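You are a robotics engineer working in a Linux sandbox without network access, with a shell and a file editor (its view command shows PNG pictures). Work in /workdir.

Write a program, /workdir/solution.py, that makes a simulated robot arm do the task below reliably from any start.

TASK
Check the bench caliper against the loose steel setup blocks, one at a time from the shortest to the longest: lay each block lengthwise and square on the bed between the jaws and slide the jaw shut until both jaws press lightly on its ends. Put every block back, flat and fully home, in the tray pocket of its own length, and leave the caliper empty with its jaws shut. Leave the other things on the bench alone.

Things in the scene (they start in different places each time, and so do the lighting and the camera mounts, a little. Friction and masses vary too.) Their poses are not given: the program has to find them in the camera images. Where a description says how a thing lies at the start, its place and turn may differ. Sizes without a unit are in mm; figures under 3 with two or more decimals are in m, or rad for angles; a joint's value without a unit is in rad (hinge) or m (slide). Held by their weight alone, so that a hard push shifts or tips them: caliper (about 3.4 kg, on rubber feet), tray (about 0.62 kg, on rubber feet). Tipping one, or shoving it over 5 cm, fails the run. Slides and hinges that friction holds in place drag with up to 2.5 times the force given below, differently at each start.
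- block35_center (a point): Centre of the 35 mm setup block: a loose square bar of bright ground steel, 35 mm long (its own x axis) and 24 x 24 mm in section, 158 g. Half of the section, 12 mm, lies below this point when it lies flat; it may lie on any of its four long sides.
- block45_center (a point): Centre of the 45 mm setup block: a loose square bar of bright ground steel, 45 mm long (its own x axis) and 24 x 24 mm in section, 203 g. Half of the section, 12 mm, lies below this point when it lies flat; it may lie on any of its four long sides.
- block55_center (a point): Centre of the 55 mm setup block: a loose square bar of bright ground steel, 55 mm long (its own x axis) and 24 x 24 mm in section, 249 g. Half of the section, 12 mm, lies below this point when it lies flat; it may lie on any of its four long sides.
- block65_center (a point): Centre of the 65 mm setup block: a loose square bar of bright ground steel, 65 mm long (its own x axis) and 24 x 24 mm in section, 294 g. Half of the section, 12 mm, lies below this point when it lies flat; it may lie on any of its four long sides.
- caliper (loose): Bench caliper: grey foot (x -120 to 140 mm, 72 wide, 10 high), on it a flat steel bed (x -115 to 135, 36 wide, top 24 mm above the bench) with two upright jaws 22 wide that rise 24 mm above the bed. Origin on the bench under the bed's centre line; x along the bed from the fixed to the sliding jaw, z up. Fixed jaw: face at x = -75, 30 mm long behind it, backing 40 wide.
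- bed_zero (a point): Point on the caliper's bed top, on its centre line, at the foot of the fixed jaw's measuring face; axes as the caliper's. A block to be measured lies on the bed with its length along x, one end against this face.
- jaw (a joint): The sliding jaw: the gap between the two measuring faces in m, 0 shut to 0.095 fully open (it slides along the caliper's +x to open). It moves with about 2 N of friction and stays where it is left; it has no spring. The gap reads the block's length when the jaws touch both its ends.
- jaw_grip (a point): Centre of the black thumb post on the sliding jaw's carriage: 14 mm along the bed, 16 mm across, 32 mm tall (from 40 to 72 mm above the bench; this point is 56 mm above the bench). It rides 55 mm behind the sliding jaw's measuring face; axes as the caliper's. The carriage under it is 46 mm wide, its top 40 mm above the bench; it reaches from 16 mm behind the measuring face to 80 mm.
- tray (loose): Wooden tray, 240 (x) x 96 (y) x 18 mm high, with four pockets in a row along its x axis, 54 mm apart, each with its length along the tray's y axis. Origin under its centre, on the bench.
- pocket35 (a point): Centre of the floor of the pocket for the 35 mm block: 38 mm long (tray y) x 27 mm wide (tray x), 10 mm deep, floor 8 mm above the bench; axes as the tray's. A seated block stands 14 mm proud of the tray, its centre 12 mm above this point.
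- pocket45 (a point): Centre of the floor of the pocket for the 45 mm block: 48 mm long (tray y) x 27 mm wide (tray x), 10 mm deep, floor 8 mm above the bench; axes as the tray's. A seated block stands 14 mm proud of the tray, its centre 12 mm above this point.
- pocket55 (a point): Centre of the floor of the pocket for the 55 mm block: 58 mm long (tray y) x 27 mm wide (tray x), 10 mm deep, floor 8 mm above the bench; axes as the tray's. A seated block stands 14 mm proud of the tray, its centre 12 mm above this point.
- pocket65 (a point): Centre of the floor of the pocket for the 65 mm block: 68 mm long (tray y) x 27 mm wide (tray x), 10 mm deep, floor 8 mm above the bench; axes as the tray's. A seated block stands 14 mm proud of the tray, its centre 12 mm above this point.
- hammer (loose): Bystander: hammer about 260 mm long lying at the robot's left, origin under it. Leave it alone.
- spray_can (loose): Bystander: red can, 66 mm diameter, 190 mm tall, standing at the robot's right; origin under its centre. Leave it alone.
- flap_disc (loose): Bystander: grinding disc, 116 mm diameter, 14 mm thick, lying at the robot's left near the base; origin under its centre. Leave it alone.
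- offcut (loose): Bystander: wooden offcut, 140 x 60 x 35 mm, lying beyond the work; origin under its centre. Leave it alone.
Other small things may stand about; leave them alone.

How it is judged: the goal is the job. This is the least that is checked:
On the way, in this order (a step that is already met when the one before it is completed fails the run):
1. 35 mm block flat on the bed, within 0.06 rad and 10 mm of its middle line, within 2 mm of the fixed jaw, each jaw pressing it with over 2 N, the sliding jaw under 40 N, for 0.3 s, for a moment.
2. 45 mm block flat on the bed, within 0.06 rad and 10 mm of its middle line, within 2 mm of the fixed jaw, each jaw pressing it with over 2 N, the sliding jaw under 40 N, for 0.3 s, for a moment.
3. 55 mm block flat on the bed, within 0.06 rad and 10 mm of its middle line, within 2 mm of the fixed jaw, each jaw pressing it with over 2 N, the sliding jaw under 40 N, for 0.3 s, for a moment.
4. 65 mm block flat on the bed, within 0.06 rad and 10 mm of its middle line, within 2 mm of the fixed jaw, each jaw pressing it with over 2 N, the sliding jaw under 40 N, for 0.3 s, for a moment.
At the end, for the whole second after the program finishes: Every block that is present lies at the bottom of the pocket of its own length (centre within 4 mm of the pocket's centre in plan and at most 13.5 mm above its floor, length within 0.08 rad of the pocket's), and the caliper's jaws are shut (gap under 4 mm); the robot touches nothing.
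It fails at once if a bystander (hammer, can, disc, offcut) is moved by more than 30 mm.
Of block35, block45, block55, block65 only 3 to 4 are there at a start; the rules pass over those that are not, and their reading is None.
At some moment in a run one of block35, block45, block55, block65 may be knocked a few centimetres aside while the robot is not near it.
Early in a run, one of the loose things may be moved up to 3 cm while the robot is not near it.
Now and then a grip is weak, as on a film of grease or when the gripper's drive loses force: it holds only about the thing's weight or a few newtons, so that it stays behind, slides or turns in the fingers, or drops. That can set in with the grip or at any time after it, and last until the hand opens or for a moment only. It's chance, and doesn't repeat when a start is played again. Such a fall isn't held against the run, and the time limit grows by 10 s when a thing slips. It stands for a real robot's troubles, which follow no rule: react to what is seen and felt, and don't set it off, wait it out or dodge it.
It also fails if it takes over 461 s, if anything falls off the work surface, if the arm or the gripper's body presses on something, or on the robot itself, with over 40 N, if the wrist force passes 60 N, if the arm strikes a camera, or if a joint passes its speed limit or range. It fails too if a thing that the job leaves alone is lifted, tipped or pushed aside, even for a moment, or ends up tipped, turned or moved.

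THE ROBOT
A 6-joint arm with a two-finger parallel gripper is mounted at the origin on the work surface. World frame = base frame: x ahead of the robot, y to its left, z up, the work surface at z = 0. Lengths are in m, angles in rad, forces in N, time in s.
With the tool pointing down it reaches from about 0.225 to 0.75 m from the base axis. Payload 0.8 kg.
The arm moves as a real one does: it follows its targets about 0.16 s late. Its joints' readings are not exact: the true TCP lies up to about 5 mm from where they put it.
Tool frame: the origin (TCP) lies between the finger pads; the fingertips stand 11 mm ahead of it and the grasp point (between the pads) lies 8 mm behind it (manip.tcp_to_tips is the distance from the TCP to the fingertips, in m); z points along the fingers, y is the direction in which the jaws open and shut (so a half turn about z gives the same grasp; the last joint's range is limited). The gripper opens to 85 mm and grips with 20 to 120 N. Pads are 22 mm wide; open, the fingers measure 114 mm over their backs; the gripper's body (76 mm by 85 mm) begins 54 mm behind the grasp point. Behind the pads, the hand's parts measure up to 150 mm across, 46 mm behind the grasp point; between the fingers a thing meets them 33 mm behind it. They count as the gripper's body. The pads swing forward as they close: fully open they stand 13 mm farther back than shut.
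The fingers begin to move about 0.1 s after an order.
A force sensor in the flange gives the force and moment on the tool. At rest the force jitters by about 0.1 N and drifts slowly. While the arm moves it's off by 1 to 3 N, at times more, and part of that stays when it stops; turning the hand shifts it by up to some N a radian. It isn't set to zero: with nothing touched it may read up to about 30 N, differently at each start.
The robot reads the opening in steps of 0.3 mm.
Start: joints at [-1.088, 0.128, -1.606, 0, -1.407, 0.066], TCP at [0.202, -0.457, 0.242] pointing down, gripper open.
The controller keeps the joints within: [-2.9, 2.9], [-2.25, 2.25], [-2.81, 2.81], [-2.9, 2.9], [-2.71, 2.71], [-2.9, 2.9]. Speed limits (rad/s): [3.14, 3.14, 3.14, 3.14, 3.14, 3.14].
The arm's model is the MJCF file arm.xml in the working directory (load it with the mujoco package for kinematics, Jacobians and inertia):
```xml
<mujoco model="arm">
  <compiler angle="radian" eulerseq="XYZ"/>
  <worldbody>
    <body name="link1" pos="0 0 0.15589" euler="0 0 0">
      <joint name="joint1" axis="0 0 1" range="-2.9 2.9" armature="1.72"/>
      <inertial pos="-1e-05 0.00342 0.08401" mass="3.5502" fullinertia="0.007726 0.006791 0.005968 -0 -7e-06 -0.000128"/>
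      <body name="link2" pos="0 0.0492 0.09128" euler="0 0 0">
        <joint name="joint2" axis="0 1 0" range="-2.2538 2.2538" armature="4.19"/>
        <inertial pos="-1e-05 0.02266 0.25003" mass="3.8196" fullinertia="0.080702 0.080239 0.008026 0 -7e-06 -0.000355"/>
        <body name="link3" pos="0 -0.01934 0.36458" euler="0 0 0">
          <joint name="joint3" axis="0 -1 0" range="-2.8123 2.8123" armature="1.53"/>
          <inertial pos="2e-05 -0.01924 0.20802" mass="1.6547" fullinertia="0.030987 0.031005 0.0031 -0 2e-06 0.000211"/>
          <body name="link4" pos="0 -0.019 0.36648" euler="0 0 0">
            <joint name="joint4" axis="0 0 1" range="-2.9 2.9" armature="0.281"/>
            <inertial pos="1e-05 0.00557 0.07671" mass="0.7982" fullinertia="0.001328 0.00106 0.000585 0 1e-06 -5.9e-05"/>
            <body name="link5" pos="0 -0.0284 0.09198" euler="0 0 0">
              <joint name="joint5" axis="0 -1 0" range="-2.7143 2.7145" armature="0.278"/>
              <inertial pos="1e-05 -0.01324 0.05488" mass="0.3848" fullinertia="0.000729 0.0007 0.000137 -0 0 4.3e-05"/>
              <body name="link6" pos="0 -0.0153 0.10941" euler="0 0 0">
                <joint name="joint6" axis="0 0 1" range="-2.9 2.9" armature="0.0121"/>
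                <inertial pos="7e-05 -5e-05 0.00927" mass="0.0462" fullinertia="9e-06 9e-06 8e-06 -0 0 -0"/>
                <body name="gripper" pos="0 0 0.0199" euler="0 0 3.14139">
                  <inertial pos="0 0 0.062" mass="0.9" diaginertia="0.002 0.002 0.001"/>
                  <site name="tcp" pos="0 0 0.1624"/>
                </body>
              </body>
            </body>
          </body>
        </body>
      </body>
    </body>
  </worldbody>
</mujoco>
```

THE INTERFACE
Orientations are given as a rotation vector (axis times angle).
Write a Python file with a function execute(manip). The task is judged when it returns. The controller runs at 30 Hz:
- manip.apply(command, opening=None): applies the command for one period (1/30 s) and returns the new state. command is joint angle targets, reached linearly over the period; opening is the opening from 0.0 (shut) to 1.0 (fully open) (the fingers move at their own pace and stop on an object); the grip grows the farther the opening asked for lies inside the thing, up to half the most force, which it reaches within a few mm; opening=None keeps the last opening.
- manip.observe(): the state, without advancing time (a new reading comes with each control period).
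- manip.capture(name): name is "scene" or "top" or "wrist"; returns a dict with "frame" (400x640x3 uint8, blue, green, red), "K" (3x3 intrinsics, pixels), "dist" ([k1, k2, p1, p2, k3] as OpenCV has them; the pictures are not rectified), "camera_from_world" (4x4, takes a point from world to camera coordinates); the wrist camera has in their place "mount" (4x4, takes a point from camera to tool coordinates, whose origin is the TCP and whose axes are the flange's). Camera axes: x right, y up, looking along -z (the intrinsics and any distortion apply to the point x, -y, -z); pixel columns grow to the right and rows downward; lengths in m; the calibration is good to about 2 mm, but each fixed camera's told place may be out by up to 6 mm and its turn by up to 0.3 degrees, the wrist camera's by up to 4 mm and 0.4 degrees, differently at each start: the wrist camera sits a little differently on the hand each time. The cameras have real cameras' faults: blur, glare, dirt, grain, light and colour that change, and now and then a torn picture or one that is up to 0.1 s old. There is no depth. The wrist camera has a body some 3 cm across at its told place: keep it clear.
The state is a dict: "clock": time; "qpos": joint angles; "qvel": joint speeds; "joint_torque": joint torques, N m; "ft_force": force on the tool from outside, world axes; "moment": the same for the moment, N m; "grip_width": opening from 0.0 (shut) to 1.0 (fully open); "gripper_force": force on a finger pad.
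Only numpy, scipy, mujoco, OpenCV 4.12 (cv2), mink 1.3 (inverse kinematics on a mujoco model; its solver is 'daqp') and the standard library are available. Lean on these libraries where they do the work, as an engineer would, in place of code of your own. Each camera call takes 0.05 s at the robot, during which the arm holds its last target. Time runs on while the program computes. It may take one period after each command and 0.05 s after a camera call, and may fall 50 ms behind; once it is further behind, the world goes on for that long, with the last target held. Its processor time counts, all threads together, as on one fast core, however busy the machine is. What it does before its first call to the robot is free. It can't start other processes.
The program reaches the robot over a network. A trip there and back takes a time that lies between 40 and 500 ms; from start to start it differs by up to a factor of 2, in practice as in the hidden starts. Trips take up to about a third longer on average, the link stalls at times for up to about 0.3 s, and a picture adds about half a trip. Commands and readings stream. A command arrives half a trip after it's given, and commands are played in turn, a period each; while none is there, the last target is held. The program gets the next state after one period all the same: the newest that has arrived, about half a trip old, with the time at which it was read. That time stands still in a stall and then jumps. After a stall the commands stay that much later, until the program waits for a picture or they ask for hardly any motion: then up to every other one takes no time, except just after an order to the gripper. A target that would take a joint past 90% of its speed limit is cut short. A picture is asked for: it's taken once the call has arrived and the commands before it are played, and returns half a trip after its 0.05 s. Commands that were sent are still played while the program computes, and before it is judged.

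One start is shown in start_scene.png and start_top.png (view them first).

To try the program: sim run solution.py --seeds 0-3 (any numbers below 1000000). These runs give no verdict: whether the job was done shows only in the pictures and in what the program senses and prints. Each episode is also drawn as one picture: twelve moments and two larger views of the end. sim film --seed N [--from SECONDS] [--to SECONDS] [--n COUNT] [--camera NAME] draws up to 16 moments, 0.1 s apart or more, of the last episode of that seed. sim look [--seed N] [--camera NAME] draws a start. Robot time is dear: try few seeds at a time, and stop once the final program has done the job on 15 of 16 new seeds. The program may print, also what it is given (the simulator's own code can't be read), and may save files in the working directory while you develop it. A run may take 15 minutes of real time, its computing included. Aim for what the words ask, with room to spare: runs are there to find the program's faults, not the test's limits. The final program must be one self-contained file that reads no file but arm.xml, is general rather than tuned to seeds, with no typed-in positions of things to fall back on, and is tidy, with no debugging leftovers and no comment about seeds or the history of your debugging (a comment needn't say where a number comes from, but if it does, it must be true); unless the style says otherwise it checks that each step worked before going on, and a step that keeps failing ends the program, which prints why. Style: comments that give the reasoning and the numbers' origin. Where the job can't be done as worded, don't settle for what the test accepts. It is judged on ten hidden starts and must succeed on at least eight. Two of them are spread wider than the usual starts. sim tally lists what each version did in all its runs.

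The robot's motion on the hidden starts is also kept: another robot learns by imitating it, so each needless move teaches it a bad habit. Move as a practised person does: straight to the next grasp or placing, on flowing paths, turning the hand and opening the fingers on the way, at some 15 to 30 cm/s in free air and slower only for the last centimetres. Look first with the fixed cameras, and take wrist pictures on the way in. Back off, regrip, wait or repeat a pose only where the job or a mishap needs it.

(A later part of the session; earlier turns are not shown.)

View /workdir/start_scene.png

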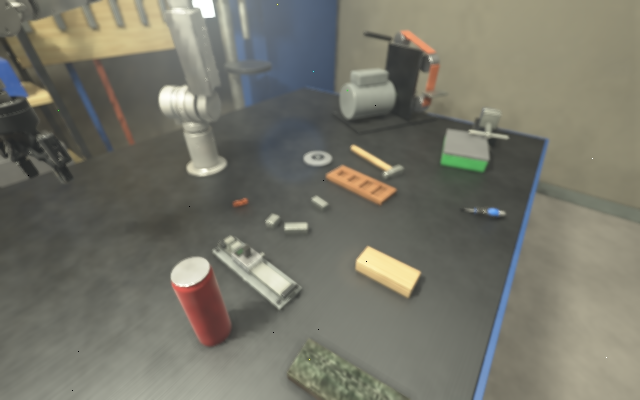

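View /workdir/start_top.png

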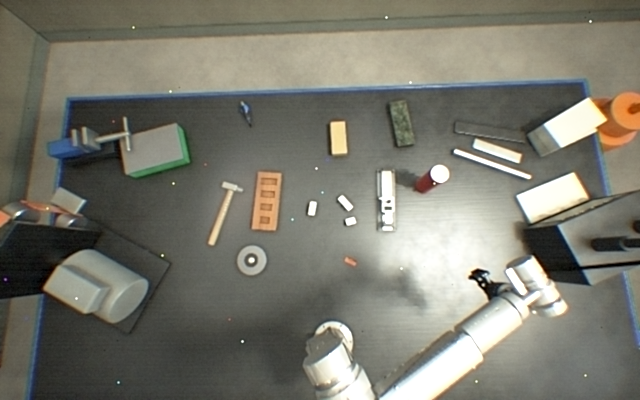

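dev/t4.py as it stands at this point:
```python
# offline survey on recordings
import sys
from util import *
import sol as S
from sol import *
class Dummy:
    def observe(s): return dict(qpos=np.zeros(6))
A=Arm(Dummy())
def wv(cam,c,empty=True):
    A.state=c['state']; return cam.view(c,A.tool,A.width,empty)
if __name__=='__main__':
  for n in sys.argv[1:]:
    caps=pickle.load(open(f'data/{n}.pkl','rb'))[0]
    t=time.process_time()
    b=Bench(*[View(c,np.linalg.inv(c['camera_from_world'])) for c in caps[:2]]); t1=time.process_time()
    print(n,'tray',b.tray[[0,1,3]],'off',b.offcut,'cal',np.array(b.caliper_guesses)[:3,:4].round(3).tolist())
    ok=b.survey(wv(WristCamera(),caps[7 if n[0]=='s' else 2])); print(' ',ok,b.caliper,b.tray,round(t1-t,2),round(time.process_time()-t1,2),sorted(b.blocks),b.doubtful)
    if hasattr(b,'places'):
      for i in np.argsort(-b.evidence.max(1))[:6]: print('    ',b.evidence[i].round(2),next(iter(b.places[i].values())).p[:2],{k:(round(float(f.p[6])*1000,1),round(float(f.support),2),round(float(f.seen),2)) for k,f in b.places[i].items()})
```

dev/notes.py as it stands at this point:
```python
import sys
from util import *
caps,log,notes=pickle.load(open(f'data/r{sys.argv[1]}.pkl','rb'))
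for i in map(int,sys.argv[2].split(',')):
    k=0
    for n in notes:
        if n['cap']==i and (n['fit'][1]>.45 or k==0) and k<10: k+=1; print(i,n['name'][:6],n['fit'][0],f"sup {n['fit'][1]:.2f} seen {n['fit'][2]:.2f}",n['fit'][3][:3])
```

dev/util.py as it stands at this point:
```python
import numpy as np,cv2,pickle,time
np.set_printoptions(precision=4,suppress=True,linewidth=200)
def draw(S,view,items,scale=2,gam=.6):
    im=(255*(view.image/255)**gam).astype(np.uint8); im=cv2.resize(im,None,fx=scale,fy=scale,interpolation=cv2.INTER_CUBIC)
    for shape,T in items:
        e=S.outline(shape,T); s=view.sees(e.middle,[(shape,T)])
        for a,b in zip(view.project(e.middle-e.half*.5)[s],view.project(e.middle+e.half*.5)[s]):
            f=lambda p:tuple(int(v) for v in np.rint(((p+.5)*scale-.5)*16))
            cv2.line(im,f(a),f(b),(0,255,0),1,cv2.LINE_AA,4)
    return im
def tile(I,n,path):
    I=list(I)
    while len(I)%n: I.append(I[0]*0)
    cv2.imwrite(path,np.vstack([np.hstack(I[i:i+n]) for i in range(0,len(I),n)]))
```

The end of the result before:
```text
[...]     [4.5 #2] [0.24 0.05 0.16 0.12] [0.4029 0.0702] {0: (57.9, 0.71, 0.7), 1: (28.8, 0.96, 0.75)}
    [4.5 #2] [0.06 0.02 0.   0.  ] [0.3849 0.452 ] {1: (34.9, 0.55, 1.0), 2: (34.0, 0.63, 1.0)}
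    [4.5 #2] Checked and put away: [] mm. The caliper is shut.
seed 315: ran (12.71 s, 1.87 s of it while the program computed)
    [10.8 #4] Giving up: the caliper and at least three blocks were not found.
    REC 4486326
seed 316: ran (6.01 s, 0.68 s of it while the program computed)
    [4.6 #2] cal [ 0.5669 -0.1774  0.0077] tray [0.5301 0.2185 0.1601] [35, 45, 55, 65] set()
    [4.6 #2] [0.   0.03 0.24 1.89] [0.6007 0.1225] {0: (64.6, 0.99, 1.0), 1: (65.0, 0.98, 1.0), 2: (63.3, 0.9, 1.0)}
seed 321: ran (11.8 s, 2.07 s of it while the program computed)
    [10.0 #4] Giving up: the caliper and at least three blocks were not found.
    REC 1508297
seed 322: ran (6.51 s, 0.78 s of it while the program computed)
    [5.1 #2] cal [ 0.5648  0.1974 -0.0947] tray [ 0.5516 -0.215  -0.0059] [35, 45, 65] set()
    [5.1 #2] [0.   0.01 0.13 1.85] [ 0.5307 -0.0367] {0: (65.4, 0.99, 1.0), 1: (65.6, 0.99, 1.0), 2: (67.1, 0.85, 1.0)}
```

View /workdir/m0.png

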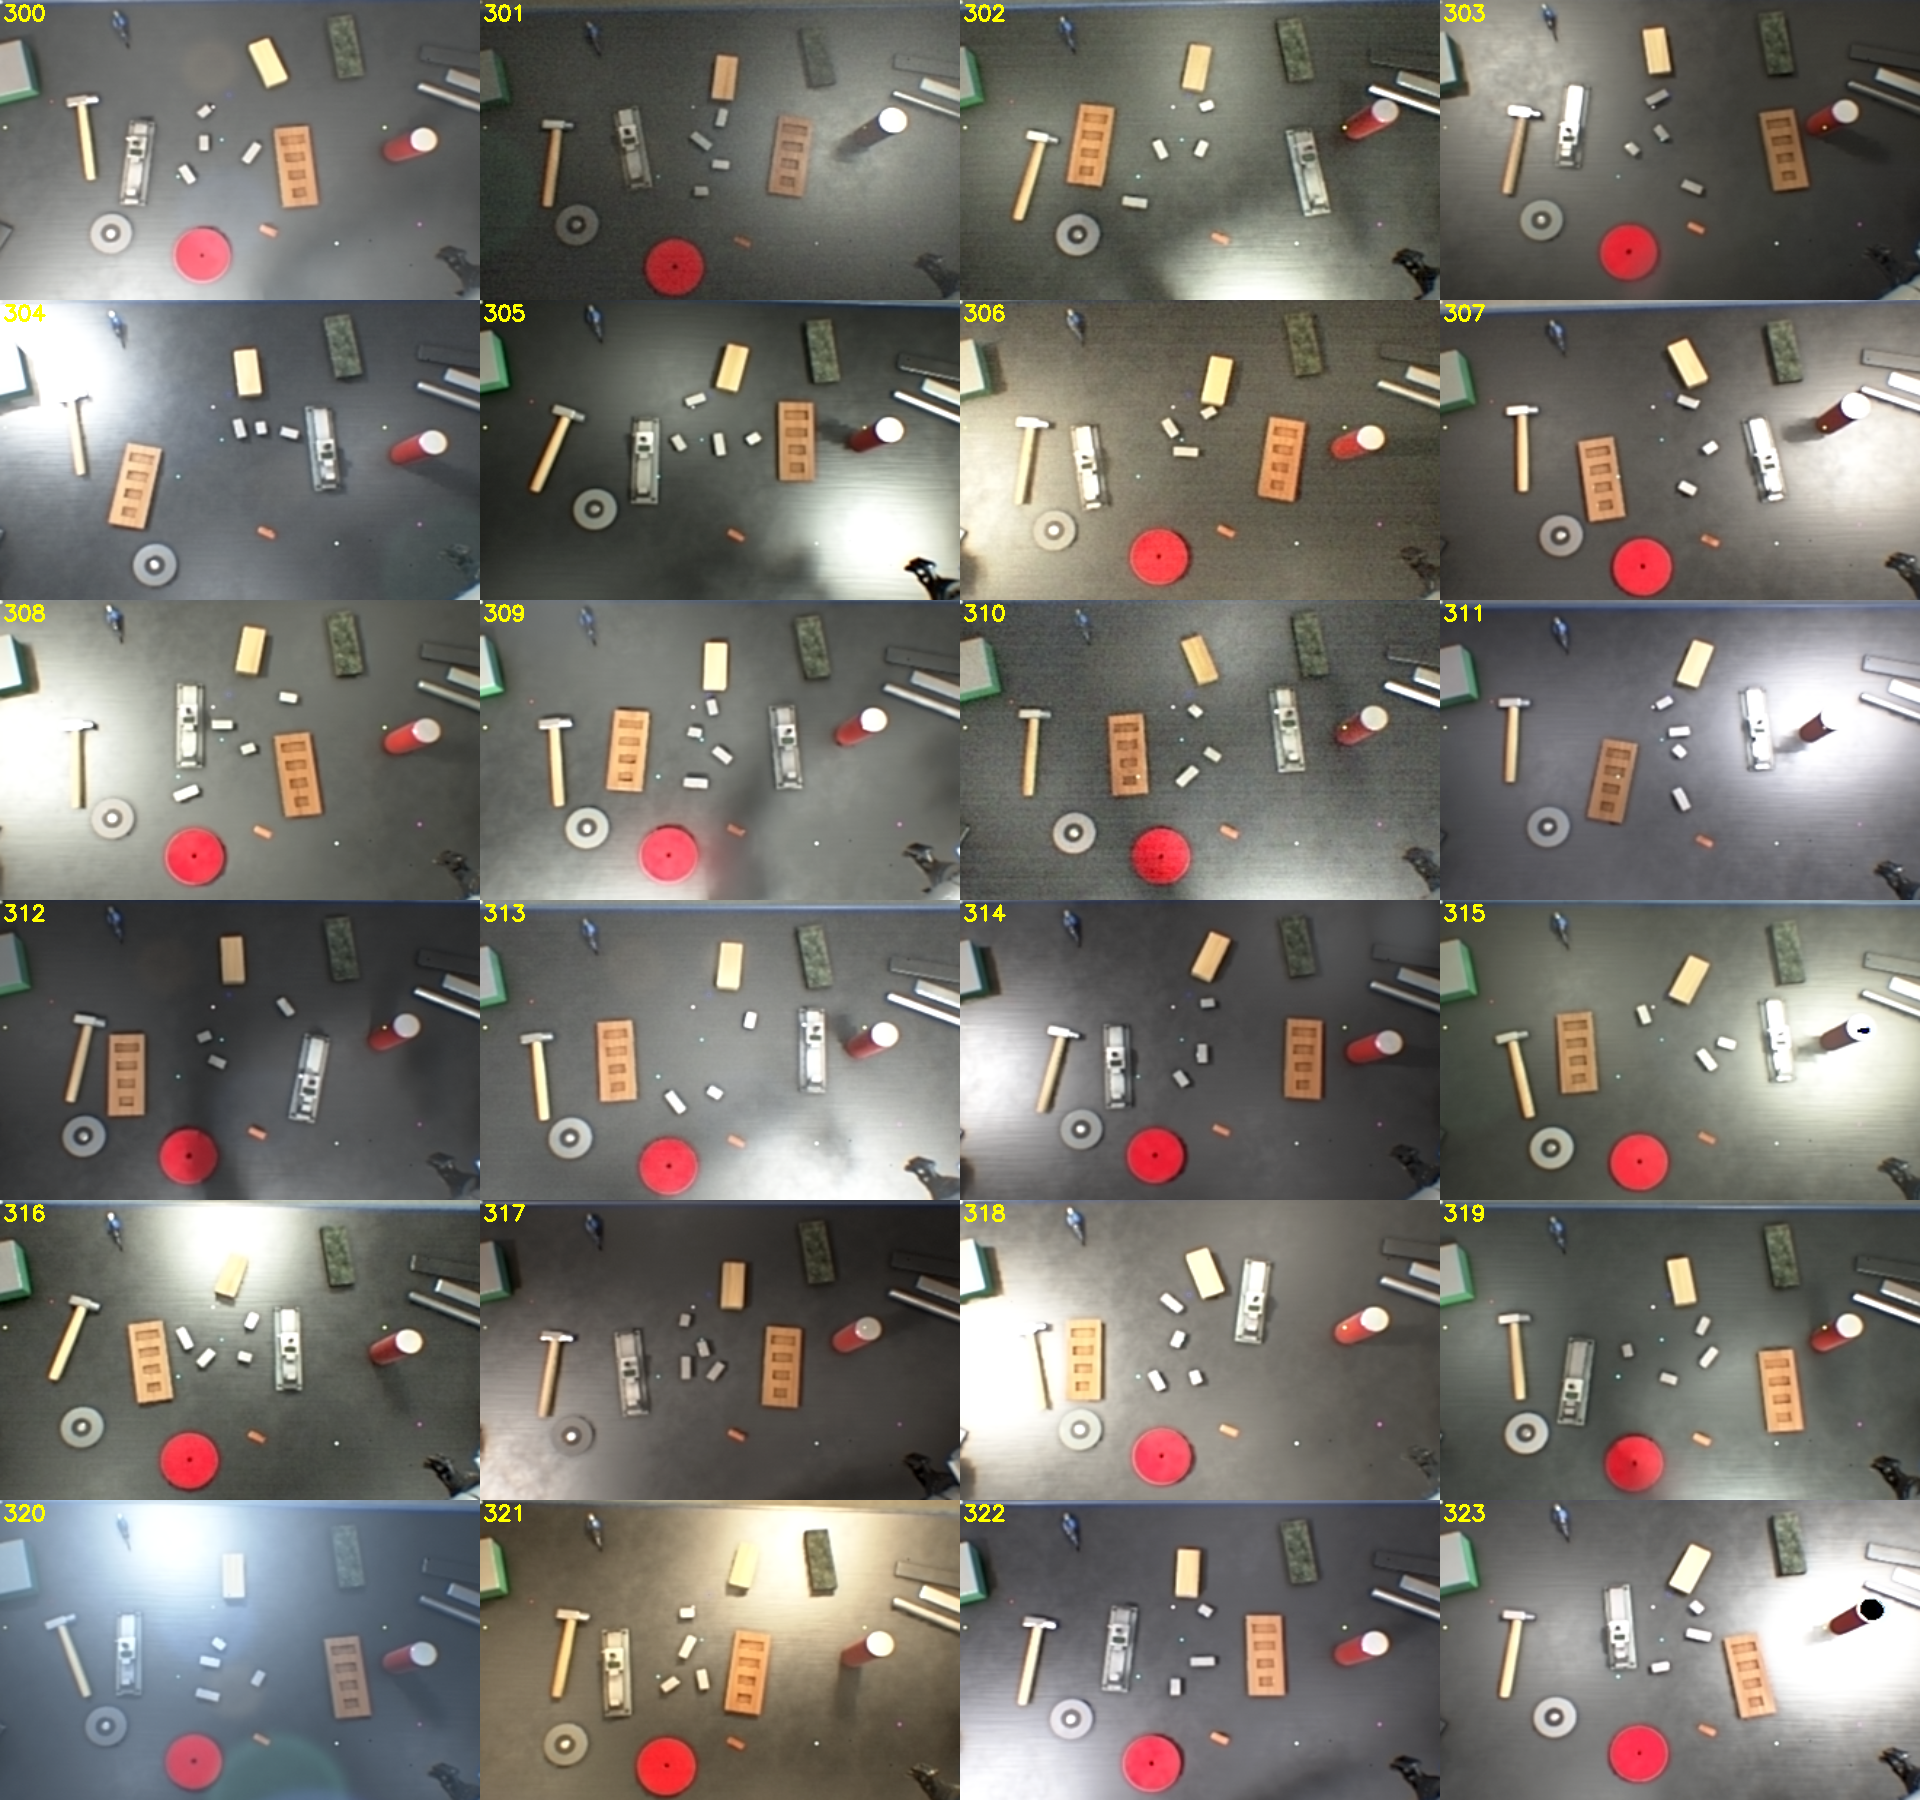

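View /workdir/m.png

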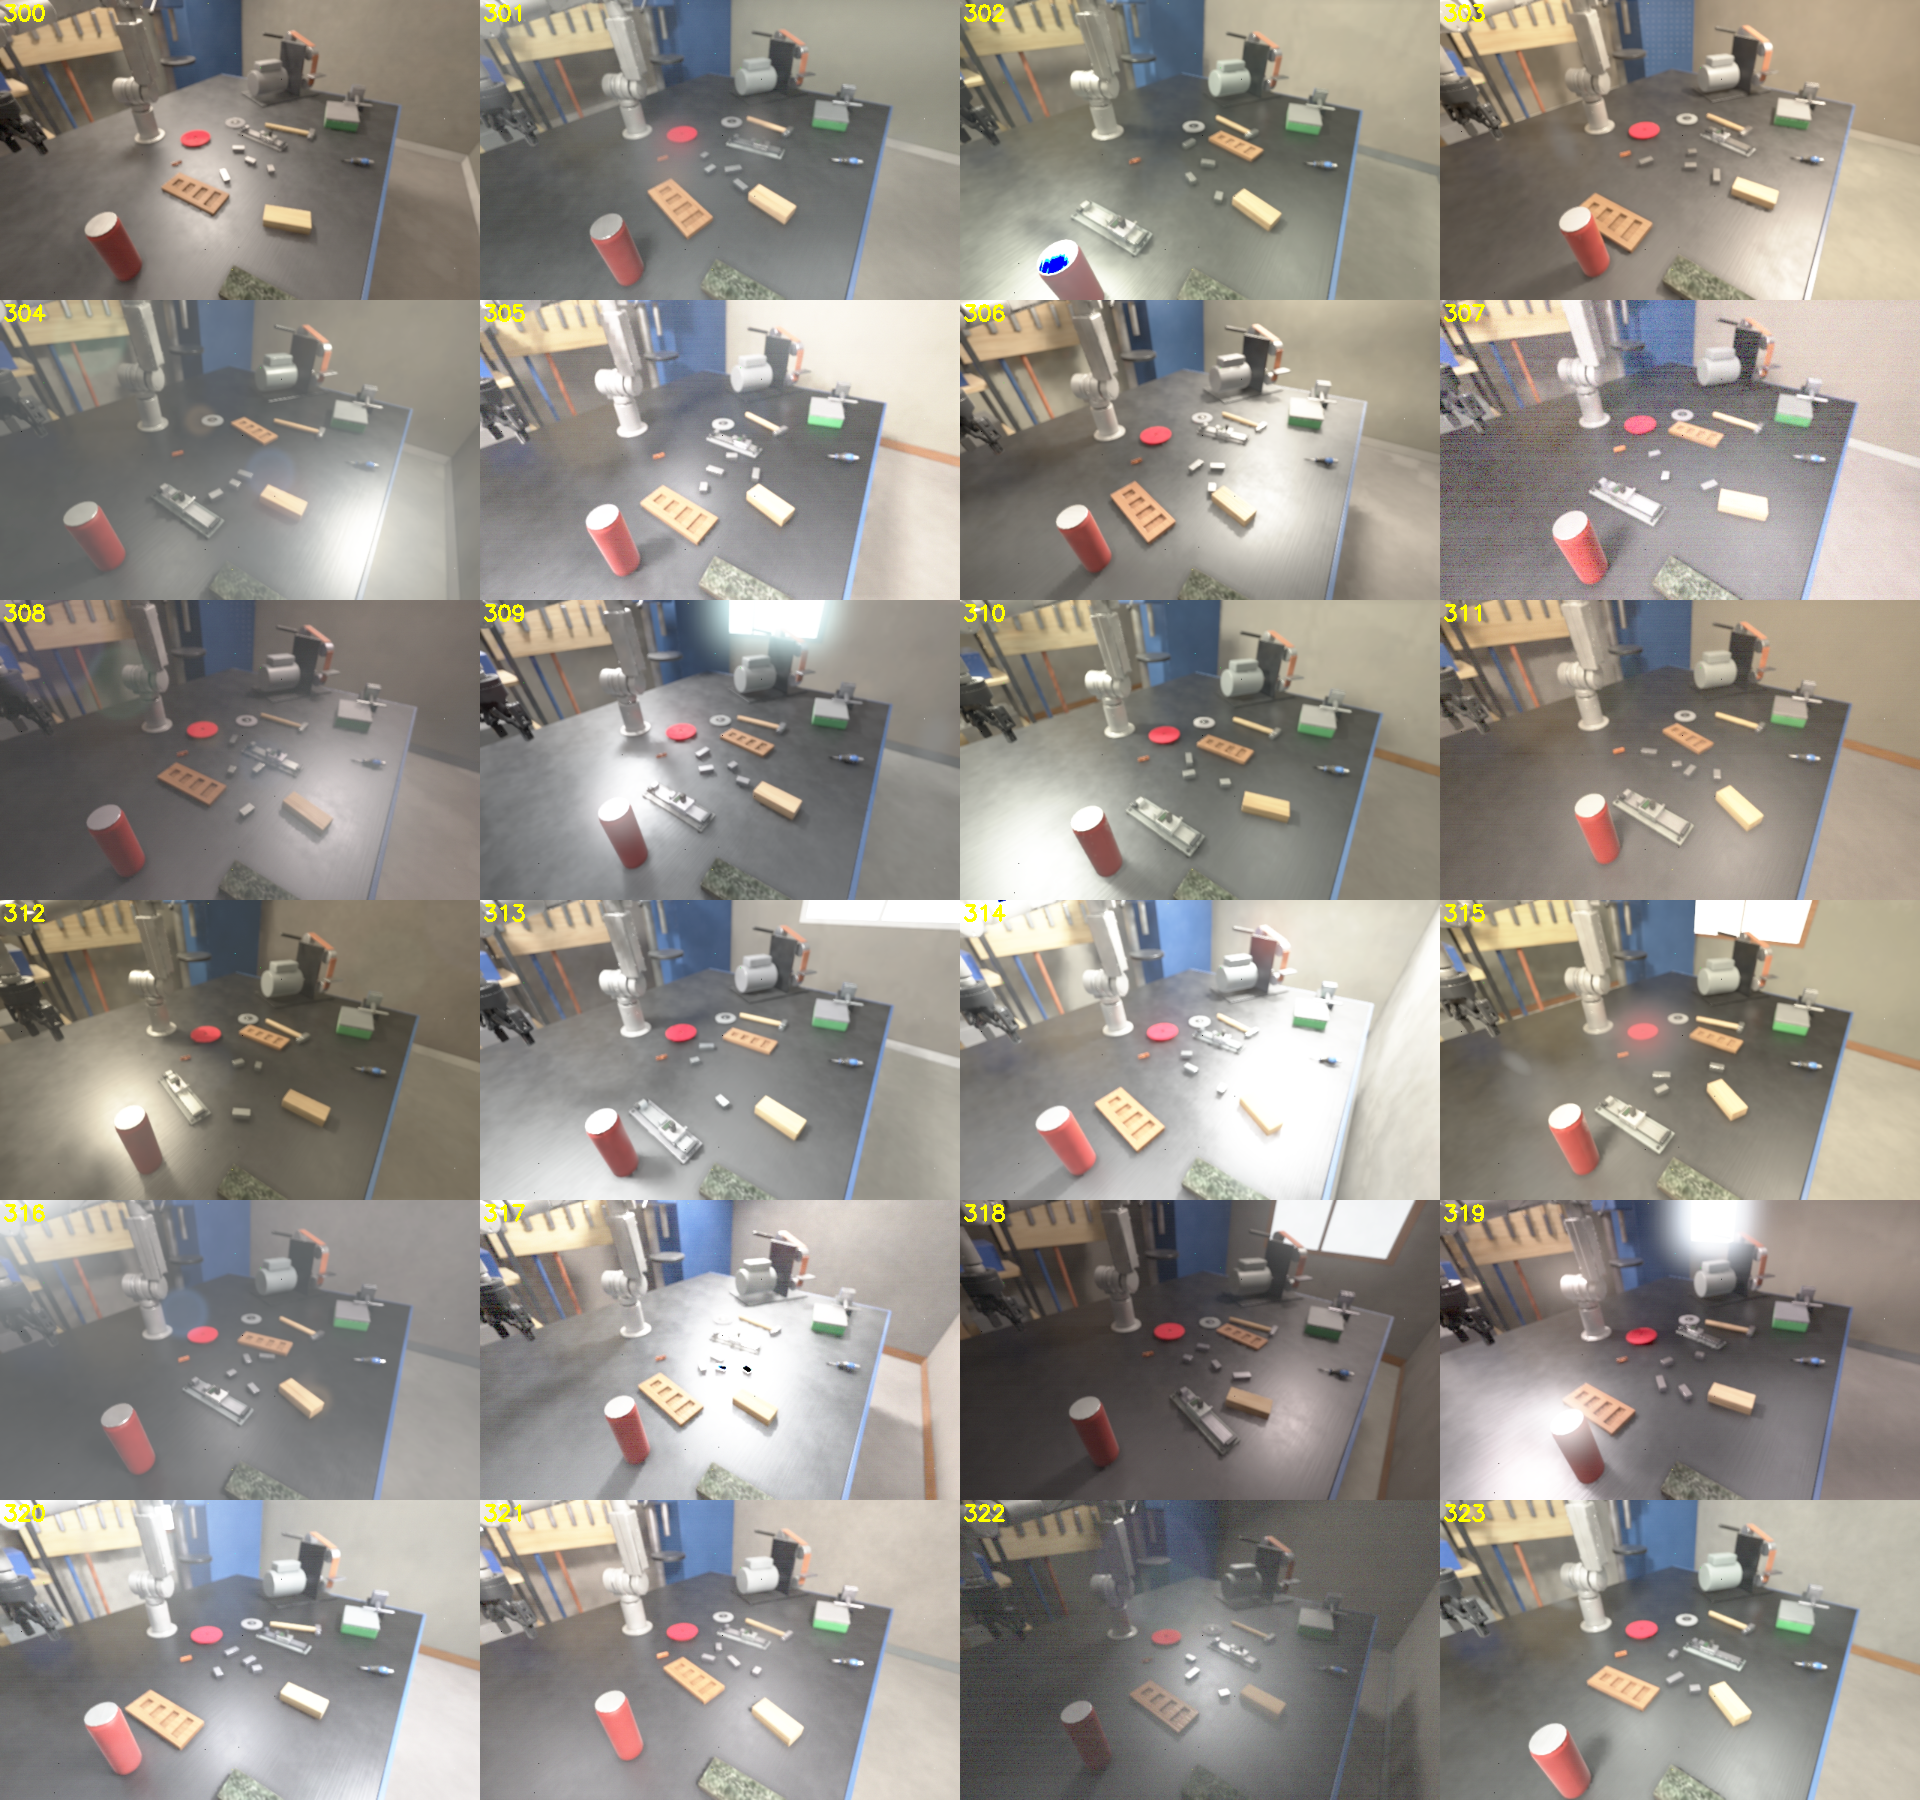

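```bash
cd /workdir && python dev/t4.py r315 r321 r313 r109; python dev/notes.py 321 2,3; cat > dev/t12.py <<'P'
import sys,glob
from util import *
from sol import *
# measure the hammer
def hm(p): return [(p[4]/MM,100,-p[5]/MM,p[5]/MM,0,20,1),(100,p[6]/MM,p[7]/MM,p[8]/MM,0,28,1)],pose(*p[:4])
from t4 import wv
ims=[]
for r in (300,303,305,306,317,321,322,109):
    caps=pickle.load(open(f'data/r{r}.pkl','rb'))[0]; fx=[View(c,np.linalg.inv(c['camera_from_world'])) for c in caps[:2]]
    p0=[-.13,.013,.128,-.05,.05]
    s=search(fx,[hm([0,0,0,0]+p0)[0]],FRONT+[0,.4],.2,np.arange(-np.pi,np.pi,.07),.005,plane='red')[0]
    w=wv(WristCamera(),caps[2]); T=pose(s[1],s[2],0,s[3])
    g=np.stack(np.meshgrid(np.arange(-160,160,.5),np.arange(80,-80,-.5)),-1)*MM
    im=w.sample(w.image,w.project(transform(T,np.dstack([g,np.full(g.shape[:2],.024)])))); im=(255*(im/255)**.6).astype(np.uint8); im[::40]//=2; im[:,::40]//=2; ims.append(im); print(r,s)
tile(ims,2,'m.png')
P
python dev/t12.py
```

View /workdir/m.png

```text
r315 tray [0.5607 0.2914 0.1092] off [ 0.7759 -0.041   0.     -0.3927] cal [[0.478, 0.417, 0.0, 0.319], [0.572, -0.288, 0.0, 0.109], [0.455, 0.41, 0.0, 0.319]]
  False [0.4784 0.4175 0.     0.3192 0.     0.     0.0475] [0.5607 0.2914 0.     0.1092 0.     0.    ] 0.71 1.0 [] set()
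r321 tray [ 0.4884 -0.1154 -0.1708] off [0.4929 0.2526 0.     0.2618] cal [[0.534, 0.388, 0.0, -0.101], [0.559, 0.385, 0.0, -0.101], [0.489, 0.392, 0.0, -0.101]]
  False [ 0.5342  0.3875  0.     -0.1008  0.      0.      0.0475] [ 0.4884 -0.1154  0.     -0.1708  0.      0.    ] 0.77 0.98 [] set()
r313 tray [0.5533 0.2484 0.1092] off [ 0.8428 -0.0655  0.     -0.1309] cal [[0.561, -0.302, 0.0, -0.031], [0.606, -0.299, 0.0, -0.031], [0.511, -0.296, 0.0, -0.031]]
  True [ 0.5705 -0.307   0.     -0.0302 -0.01   -0.0007  0.0848] [ 0.5453  0.2508  0.      0.0857 -0.0038  0.0098] 0.71 0.37 [35, 45, 65] {65}
     [0.15 1.88 0.32 0.03] [ 0.6693 -0.1287] {0: (45.0, 0.99, 1.0), 1: (46.6, 0.97, 1.0), 2: (46.8, 0.94, 1.0)}
     [1.76 0.24 0.02 0.  ] [ 0.4475 -0.0255] {0: (35.2, 0.99, 1.0), 1: (36.6, 0.97, 1.0), 2: (35.8, 0.81, 1.0)}
     [0.   0.02 0.69 0.87] [0.4236 0.0859] {0: (54.5, 0.85, 1.0), 1: (65.8, 0.98, 1.0), 2: (65.1, 0.8, 1.0)}
     [0.24 0.05 0.16 0.12] [0.4029 0.0702] {0: (57.9, 0.71, 0.7), 1: (28.8, 0.96, 0.75)}
     [0.06 0.02 0.   0.  ] [0.3849 0.452 ] {1: (34.9, 0.55, 1.0), 2: (34.0, 0.63, 1.0)}
     [0.05 0.   0.   0.  ] [0.614  0.4621] {1: (33.8, 0.61, 1.0)}
r109 tray [ 0.572  -0.2606 -0.0308] off [ 0.8209 -0.0759  0.     -0.3927] cal [[0.515, 0.399, 0.0, -0.101], [0.618, 0.106, 0.0, -0.031], [0.648, 0.105, 0.0, -0.031]]
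  True [ 0.6303  0.115   0.     -0.0676 -0.0074 -0.007   0.0633] [ 0.5732 -0.2692  0.     -0.0017 -0.0083 -0.0166] 0.7 0.42 [35, 45, 65] set()
     [0.13 1.92 0.34 0.05] [ 0.5959 -0.1185] {0: (45.1, 0.99, 1.0), 1: (45.7, 0.98, 1.0), 2: (48.5, 0.97, 1.0)}
     [0.   0.01 0.2  1.87] [ 0.6999 -0.1198] {0: (65.8, 0.99, 1.0), 1: (65.3, 0.97, 1.0), 2: (65.7, 0.96, 1.0)}
     [1.82 0.38 0.06 0.  ] [ 0.669  -0.0513] {0: (35.1, 0.99, 1.0), 1: (36.5, 0.97, 1.0), 2: (39.5, 0.93, 1.0)}
     [0.44 0.03 0.   0.15] [ 0.7201 -0.1229] {0: (67.5, 0.63, 0.96), 1: (29.2, 0.97, 0.69), 2: (27.6, 0.83, 0.81)}
     [0.   0.   0.32 0.  ] [0.4451 0.1468] {0: (54.4, 0.99, 1.0)}
     [0.   0.04 0.29 0.13] [0.4056 0.1318] {1: (53.9, 0.99, 1.0), 2: (63.7, 0.93, 1.0)}
2 calipe [ 0.5339  0.3856  0.     -0.0944 -0.     -0.0019  0.0496] sup 0.32 seen 0.78 [0.0003 0.0001 0.    ]
3 calipe [ 0.5346  0.3837 -0.     -0.0983 -0.0015 -0.0154  0.0453] sup 0.32 seen 0.76 [0.0003 0.0002 0.    ]
300 (0.6083179712295532, np.float64(0.5859435192221571), np.float64(0.43456647392007985), np.float64(0.14840734641019937), 0)
303 (0.5283412337303162, np.float64(0.5378912676314518), np.float64(0.4188792607019621), np.float64(-0.1315926535898), 0)
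305 (0.586847186088562, np.float64(0.5366910184786348), np.float64(0.44177258423209875), np.float64(-0.3415926535897995), 0)
306 (0.3812035918235779, np.float64(0.5203241388509917), np.float64(0.47668407007290226), np.float64(-0.1315926535898), 0)
317 (0.386910617351532, np.float64(0.48103428103752616), np.float64(0.44657913570995), np.float64(-0.1315926535898), 0)
321 (0.5754144787788391, np.float64(0.5501373163976804), np.float64(0.39708397934073275), np.float64(-0.1315926535898), 0)
322 (0.5342618227005005, np.float64(0.5284028170193005), np.float64(0.43808180201857744), np.float64(-0.20159265358979983), 0)
109 (0.5775046348571777, np.float64(0.5260095280097108), np.float64(0.4053210800142316), np.float64(-0.1315926535898), 0)
```

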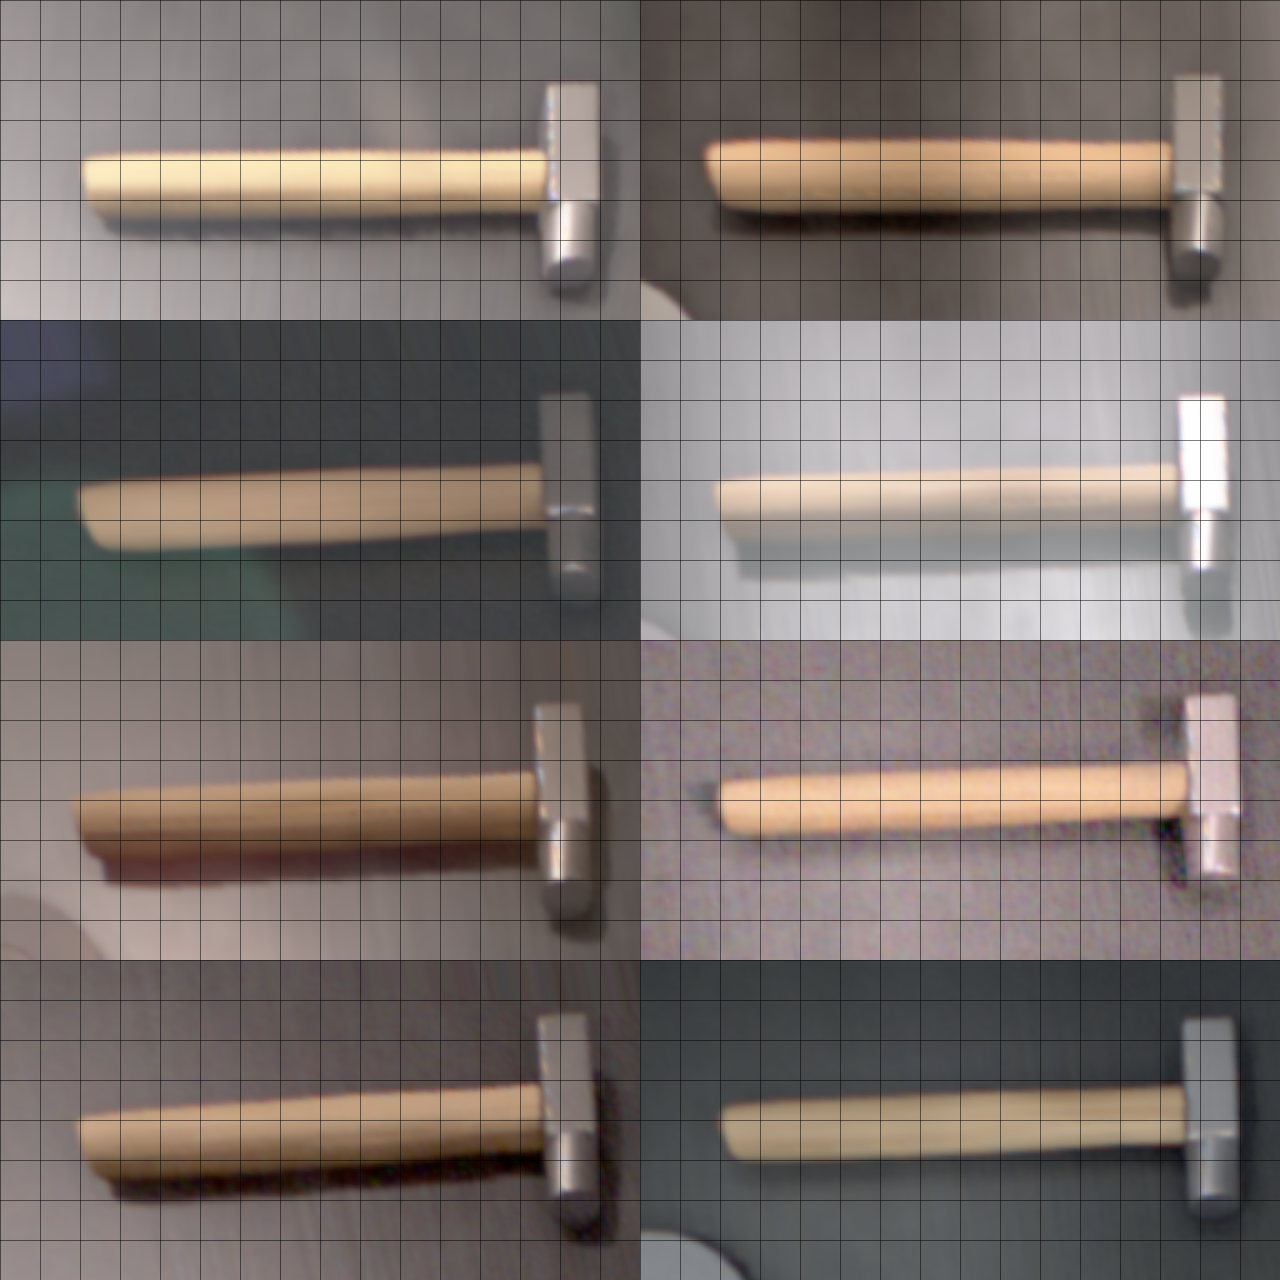

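```bash
cd /workdir && cat > dev/t13.py <<'P'
# which colour planes separate tray, hammer, offcut and caliper best
import sys,glob
from util import *
from sol import *
from multiprocessing import Pool
def srch(fx,planes,shape,c,r,yaws,cell,avoid,sep):
    class V:
        def __init__(s,v,p): s.v,s.p=v,p; s.eye,s.K,s.P=v.eye,v.K,v.P
        def masked(s,_,b): return s.v.masked(s.p,b)
    vs=[V(v,p) for v in fx for p in planes]
    a=search(vs,[shape],c,r,yaws,cell,avoid=avoid)[0]
    b=search(vs,[shape],c,r,yaws,cell,avoid=avoid+[footprint(shape,pose(a[1],a[2],0,a[3]),sep)])[0]
    return a,f"{'+'.join(planes)} ({a[1]:.2f},{a[2]:.2f},{a[3]:.1f}) {a[0]:.2f}/{b[0]:.2f}"
def one(f):
    caps=pickle.load(open(f,'rb'))[0]; fx=[View(c,np.linalg.inv(c['camera_from_world'])) for c in caps[:2]]
    yaws=np.arange(-np.pi/2,np.pi/2,.07); out=[f[5:-4]]
    a,t=srch(fx,['wood'],tray_shape()[:1],FRONT,.42,yaws,.006,[],.03); out.append('T '+t); taken=[footprint(tray_shape(),pose(a[1],a[2],0,a[3]),.012)]
    H=[(-116,116,-15,15,0,15,1)]
    a,t=srch(fx,['wood'],H,FRONT+[0,.35],.25,yaws,.006,taken,.04); out.append('H '+t); taken.append(footprint(H,pose(a[1],a[2],0,a[3]),.03))
    a,t=srch(fx,['wood','red'],offcut_model([])[0],FRONT+[.3,0],.2,HALF_TURN,.005,taken,.03); out.append('O '+t); taken.append(footprint(offcut_model([])[0],pose(a[1],a[2],0,a[3]),.02))
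    for pl in (['blue'],):
        a,t=srch(fx,pl,caliper_shape(0)[:2],FRONT,.4,yaws,.005,taken,.03); out.append('C '+t)
    return ' | '.join(out)
for l in Pool(6).map(one,sorted(glob.glob('data/r[0-9]*.pkl'))): print(l)
P
python dev/t13.py
```

```text
r0 | T wood (0.57,0.23,0.1) 0.44/0.35 | H wood (0.53,0.45,-0.1) 0.39/0.26 | O wood+red (0.80,-0.02,-0.1) 0.51/0.16 | C blue (0.56,-0.22,-0.2) 0.45/0.27
r1 | T wood (0.50,-0.31,-0.0) 0.67/0.34 | H wood (0.57,0.43,-0.0) 0.42/0.24 | O wood+red (0.78,-0.01,0.0) 0.53/0.25 | C blue (0.63,0.20,0.2) 0.40/0.27
r100 | T wood (0.54,0.31,0.2) 0.57/0.35 | H wood (0.57,0.47,-0.0) 0.49/0.34 | O wood+red (0.79,-0.01,0.0) 0.55/0.19 | C blue (0.56,-0.32,-0.2) 0.44/0.26
r101 | T wood (0.59,-0.24,-0.0) 0.51/0.36 | H wood (0.53,0.47,0.2) 0.48/0.29 | O wood+red (0.82,-0.02,-0.4) 0.44/0.18 | C blue (0.53,0.29,0.0) 0.51/0.35
r109 | T wood (0.57,-0.26,-0.0) 0.62/0.33 | H wood (0.51,0.42,-0.1) 0.42/0.27 | O wood+red (0.82,-0.08,-0.4) 0.44/0.26 | C blue (0.62,0.11,-0.0) 0.48/0.28
r11 | T wood (0.54,0.16,-0.2) 0.49/0.30 | H wood (0.55,0.22,-0.2) 0.31/0.27 | O wood+red (0.76,-0.02,0.3) 0.49/0.17 | C blue (0.44,-0.26,-0.2) 0.29/0.23
r12 | T wood (0.64,-0.09,-0.2) 0.58/0.31 | H wood (0.58,0.46,-0.2) 0.49/0.29 | O wood+red (0.73,0.11,0.1) 0.44/0.28 | C blue (0.59,0.23,-0.2) 0.45/0.30
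r2 | T wood (0.49,0.25,0.1) 0.58/0.39 | H wood (0.51,0.41,0.0) 0.49/0.41 | O wood+red (0.80,-0.02,-0.1) 0.51/0.32 | C blue (0.65,-0.14,0.1) 0.50/0.28
r20 | T wood (0.59,-0.19,0.2) 0.62/0.38 | H wood (0.48,0.42,0.1) 0.46/0.28 | O wood+red (0.78,0.08,0.1) 0.57/0.26 | C blue (0.51,0.15,-0.0) 0.52/0.29
r21 | T wood (0.48,0.22,-0.2) 0.58/0.32 | H wood (0.52,0.44,0.0) 0.40/0.37 | O wood+red (0.80,0.02,-0.4) 0.51/0.19 | C blue (0.49,-0.23,-0.2) 0.45/0.23
r3 | T wood (0.48,-0.24,-0.1) 0.56/0.34 | H wood (0.53,0.41,-0.0) 0.46/0.27 | O wood+red (0.81,-0.01,-0.3) 0.51/0.27 | C blue (0.55,0.31,0.0) 0.37/0.29
r300 | T wood (0.50,-0.17,0.0) 0.65/0.37 | H wood (0.57,0.46,0.1) 0.45/0.25 | O wood+red (0.82,-0.10,0.4) 0.57/0.18 | C blue (0.49,0.29,-0.1) 0.44/0.27
r301 | T wood (0.55,-0.22,-0.2) 0.61/0.34 | H wood (0.53,0.46,-0.0) 0.46/0.27 | O wood+red (0.80,-0.05,-0.1) 0.52/0.20 | C blue (0.57,0.21,0.2) 0.46/0.27
r302 | T wood (0.60,0.26,-0.2) 0.56/0.36 | H wood (0.48,0.45,-0.2) 0.45/0.40 | O wood+red (0.81,-0.04,-0.3) 0.52/0.22 | C blue (0.48,-0.33,0.1) 0.50/0.28
r303 | T wood (0.55,-0.34,0.1) 0.47/0.36 | H wood (0.51,0.41,-0.2) 0.43/0.27 | O wood+red (0.84,0.03,0.1) 0.49/0.27 | C blue (0.61,0.26,-0.1) 0.38/0.24
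r304 | T wood (0.43,0.28,-0.2) 0.56/0.35 | H wood (0.59,0.45,0.1) 0.36/0.32 | O wood+red (0.79,-0.05,0.1) 0.57/0.23 | C blue (0.53,-0.25,0.0) 0.45/0.27
r305 | T wood (0.59,-0.25,0.0) 0.55/0.36 | H wood (0.54,0.47,-0.3) 0.49/0.25 | O wood+red (0.80,-0.05,-0.3) 0.45/0.20 | C blue (0.50,0.19,0.0) 0.48/0.29
r306 | T wood (0.52,-0.25,-0.2) 0.70/0.35 | H wood (0.50,0.46,-0.1) 0.55/0.26 | O wood+red (0.75,-0.07,-0.3) 0.43/0.19 | C blue (0.48,0.30,0.1) 0.39/0.25
r307 | T wood (0.48,0.23,0.2) 0.51/0.37 | H wood (0.58,0.47,0.0) 0.48/0.43 | O wood+red (0.83,-0.03,0.4) 0.45/0.21 | C blue (0.52,-0.24,0.2) 0.48/0.30
r308 | T wood (0.47,-0.19,0.1) 0.69/0.34 | H wood (0.49,0.42,0.0) 0.44/0.29 | O wood+red (0.84,-0.06,-0.1) 0.50/0.25 | C blue (0.60,0.12,-0.0) 0.40/0.24
r309 | T wood (0.56,0.20,-0.1) 0.54/0.34 | H wood (0.49,0.43,0.1) 0.42/0.39 | O wood+red (0.81,-0.04,0.0) 0.51/0.18 | C blue (0.54,-0.24,0.0) 0.41/0.27
r310 | T wood (0.52,0.19,0.0) 0.58/0.40 | H wood (0.52,0.25,0.1) 0.43/0.43 | O wood+red (0.82,-0.00,0.4) 0.57/0.26 | C blue (0.59,-0.25,0.0) 0.52/0.26
r311 | T wood (0.48,0.18,-0.2) 0.57/0.33 | H wood (0.59,0.46,0.0) 0.41/0.34 | O wood+red (0.84,-0.05,-0.4) 0.44/0.20 | C blue (0.63,-0.23,0.1) 0.36/0.28
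r312 | T wood (0.47,0.27,0.0) 0.53/0.38 | H wood (0.49,0.44,-0.2) 0.39/0.38 | O wood+red (0.82,-0.00,0.1) 0.57/0.18 | C blue (0.44,-0.22,-0.2) 0.45/0.30
r313 | T wood (0.55,0.25,0.1) 0.50/0.34 | H wood (0.48,0.49,0.1) 0.48/0.43 | O wood+red (0.84,-0.07,-0.1) 0.44/0.24 | C blue (0.56,-0.30,-0.0) 0.47/0.26
r314 | T wood (0.52,-0.33,-0.1) 0.55/0.34 | H wood (0.47,0.38,-0.2) 0.52/0.29 | O wood+red (0.83,-0.07,-0.4) 0.35/0.16 | C blue (0.48,0.21,0.0) 0.43/0.27
r315 | T wood (0.56,0.29,0.1) 0.53/0.39 | H wood (0.46,0.45,0.2) 0.52/0.35 | O wood+red (0.78,-0.03,-0.4) 0.44/0.21 | C blue (0.57,-0.29,0.1) 0.40/0.36
r316 | T wood (0.53,0.21,0.2) 0.53/0.34 | H wood (0.58,0.48,-0.3) 0.49/0.39 | O wood+red (0.79,-0.02,-0.3) 0.42/0.28 | C blue (0.55,-0.18,-0.0) 0.48/0.23
r317 | T wood (0.52,-0.23,-0.1) 0.65/0.33 | H wood (0.47,0.43,-0.1) 0.55/0.15 | O wood+red (0.77,-0.09,0.0) 0.42/0.16 | C blue (0.47,0.21,0.1) 0.33/0.29
r318 | T wood (0.52,0.31,-0.0) 0.56/0.34 | H wood (0.49,0.43,0.2) 0.47/0.34 | O wood+red (0.77,-0.03,0.3) 0.53/0.32 | C blue (0.67,-0.16,-0.2) 0.54/0.29
r319 | T wood (0.45,-0.30,0.0) 0.56/0.39 | H wood (0.53,0.46,0.1) 0.41/0.29 | O wood+red (0.78,-0.02,0.1) 0.57/0.22 | C blue (0.46,0.28,-0.1) 0.44/0.30
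r320 | T wood (0.48,-0.32,0.1) 0.59/0.30 | H wood (0.51,0.46,0.4) 0.39/0.24 | O wood+red (0.79,0.01,0.0) 0.44/0.21 | C blue (0.55,0.31,0.0) 0.37/0.23
r321 | T wood (0.49,-0.12,-0.2) 0.57/0.35 | H wood (0.54,0.38,-0.1) 0.47/0.27 | O wood+red (0.84,-0.10,-0.3) 0.34/0.24 | C blue (0.48,0.25,0.1) 0.40/0.27
r322 | T wood (0.54,-0.21,-0.0) 0.52/0.35 | H wood (0.51,0.46,-0.1) 0.38/0.25 | O wood+red (0.80,-0.00,-0.1) 0.55/0.27 | C blue (0.55,0.19,-0.1) 0.39/0.25
r323 | T wood (0.46,-0.20,0.2) 0.54/0.34 | H wood (0.50,0.45,-0.1) 0.42/0.27 | O wood+red (0.78,-0.04,-0.5) 0.43/0.28 | C blue (0.59,0.16,0.1) 0.47/0.25
r4 | T wood (0.57,0.22,-0.1) 0.53/0.39 | H wood (0.57,0.15,-0.2) 0.41/0.39 | O wood+red (0.79,-0.04,-0.1) 0.55/0.21 | C blue (0.57,-0.21,-0.2) 0.48/0.27
r5 | T wood (0.50,-0.23,-0.2) 0.61/0.36 | H wood (0.58,0.38,-0.0) 0.35/0.28 | O wood+red (0.79,-0.09,-0.1) 0.42/0.30 | C blue (0.58,0.20,-0.1) 0.40/0.29
r6 | T wood (0.62,0.18,-0.0) 0.53/0.35 | H wood (0.54,0.48,0.2) 0.45/0.39 | O wood+red (0.83,-0.04,0.3) 0.53/0.21 | C blue (0.57,-0.30,-0.0) 0.41/0.30
r7 | T wood (0.45,-0.20,0.1) 0.55/0.37 | H wood (0.54,0.45,-0.2) 0.43/0.27 | O wood+red (0.82,0.04,-0.1) 0.51/0.18 | C blue (0.49,0.27,-0.1) 0.42/0.27
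r8 | T wood (0.56,0.21,-0.0) 0.55/0.37 | H wood (0.59,0.42,-0.5) 0.56/0.42 | O wood+red (0.79,0.00,0.0) 0.44/0.28 | C blue (0.60,-0.24,0.1) 0.59/0.30
r9 | T wood (0.59,-0.21,0.1) 0.52/0.31 | H wood (0.45,0.46,0.0) 0.31/0.25 | O wood+red (0.80,0.03,0.3) 0.36/0.19 | C blue (0.57,0.30,0.1) 0.35/0.28
```

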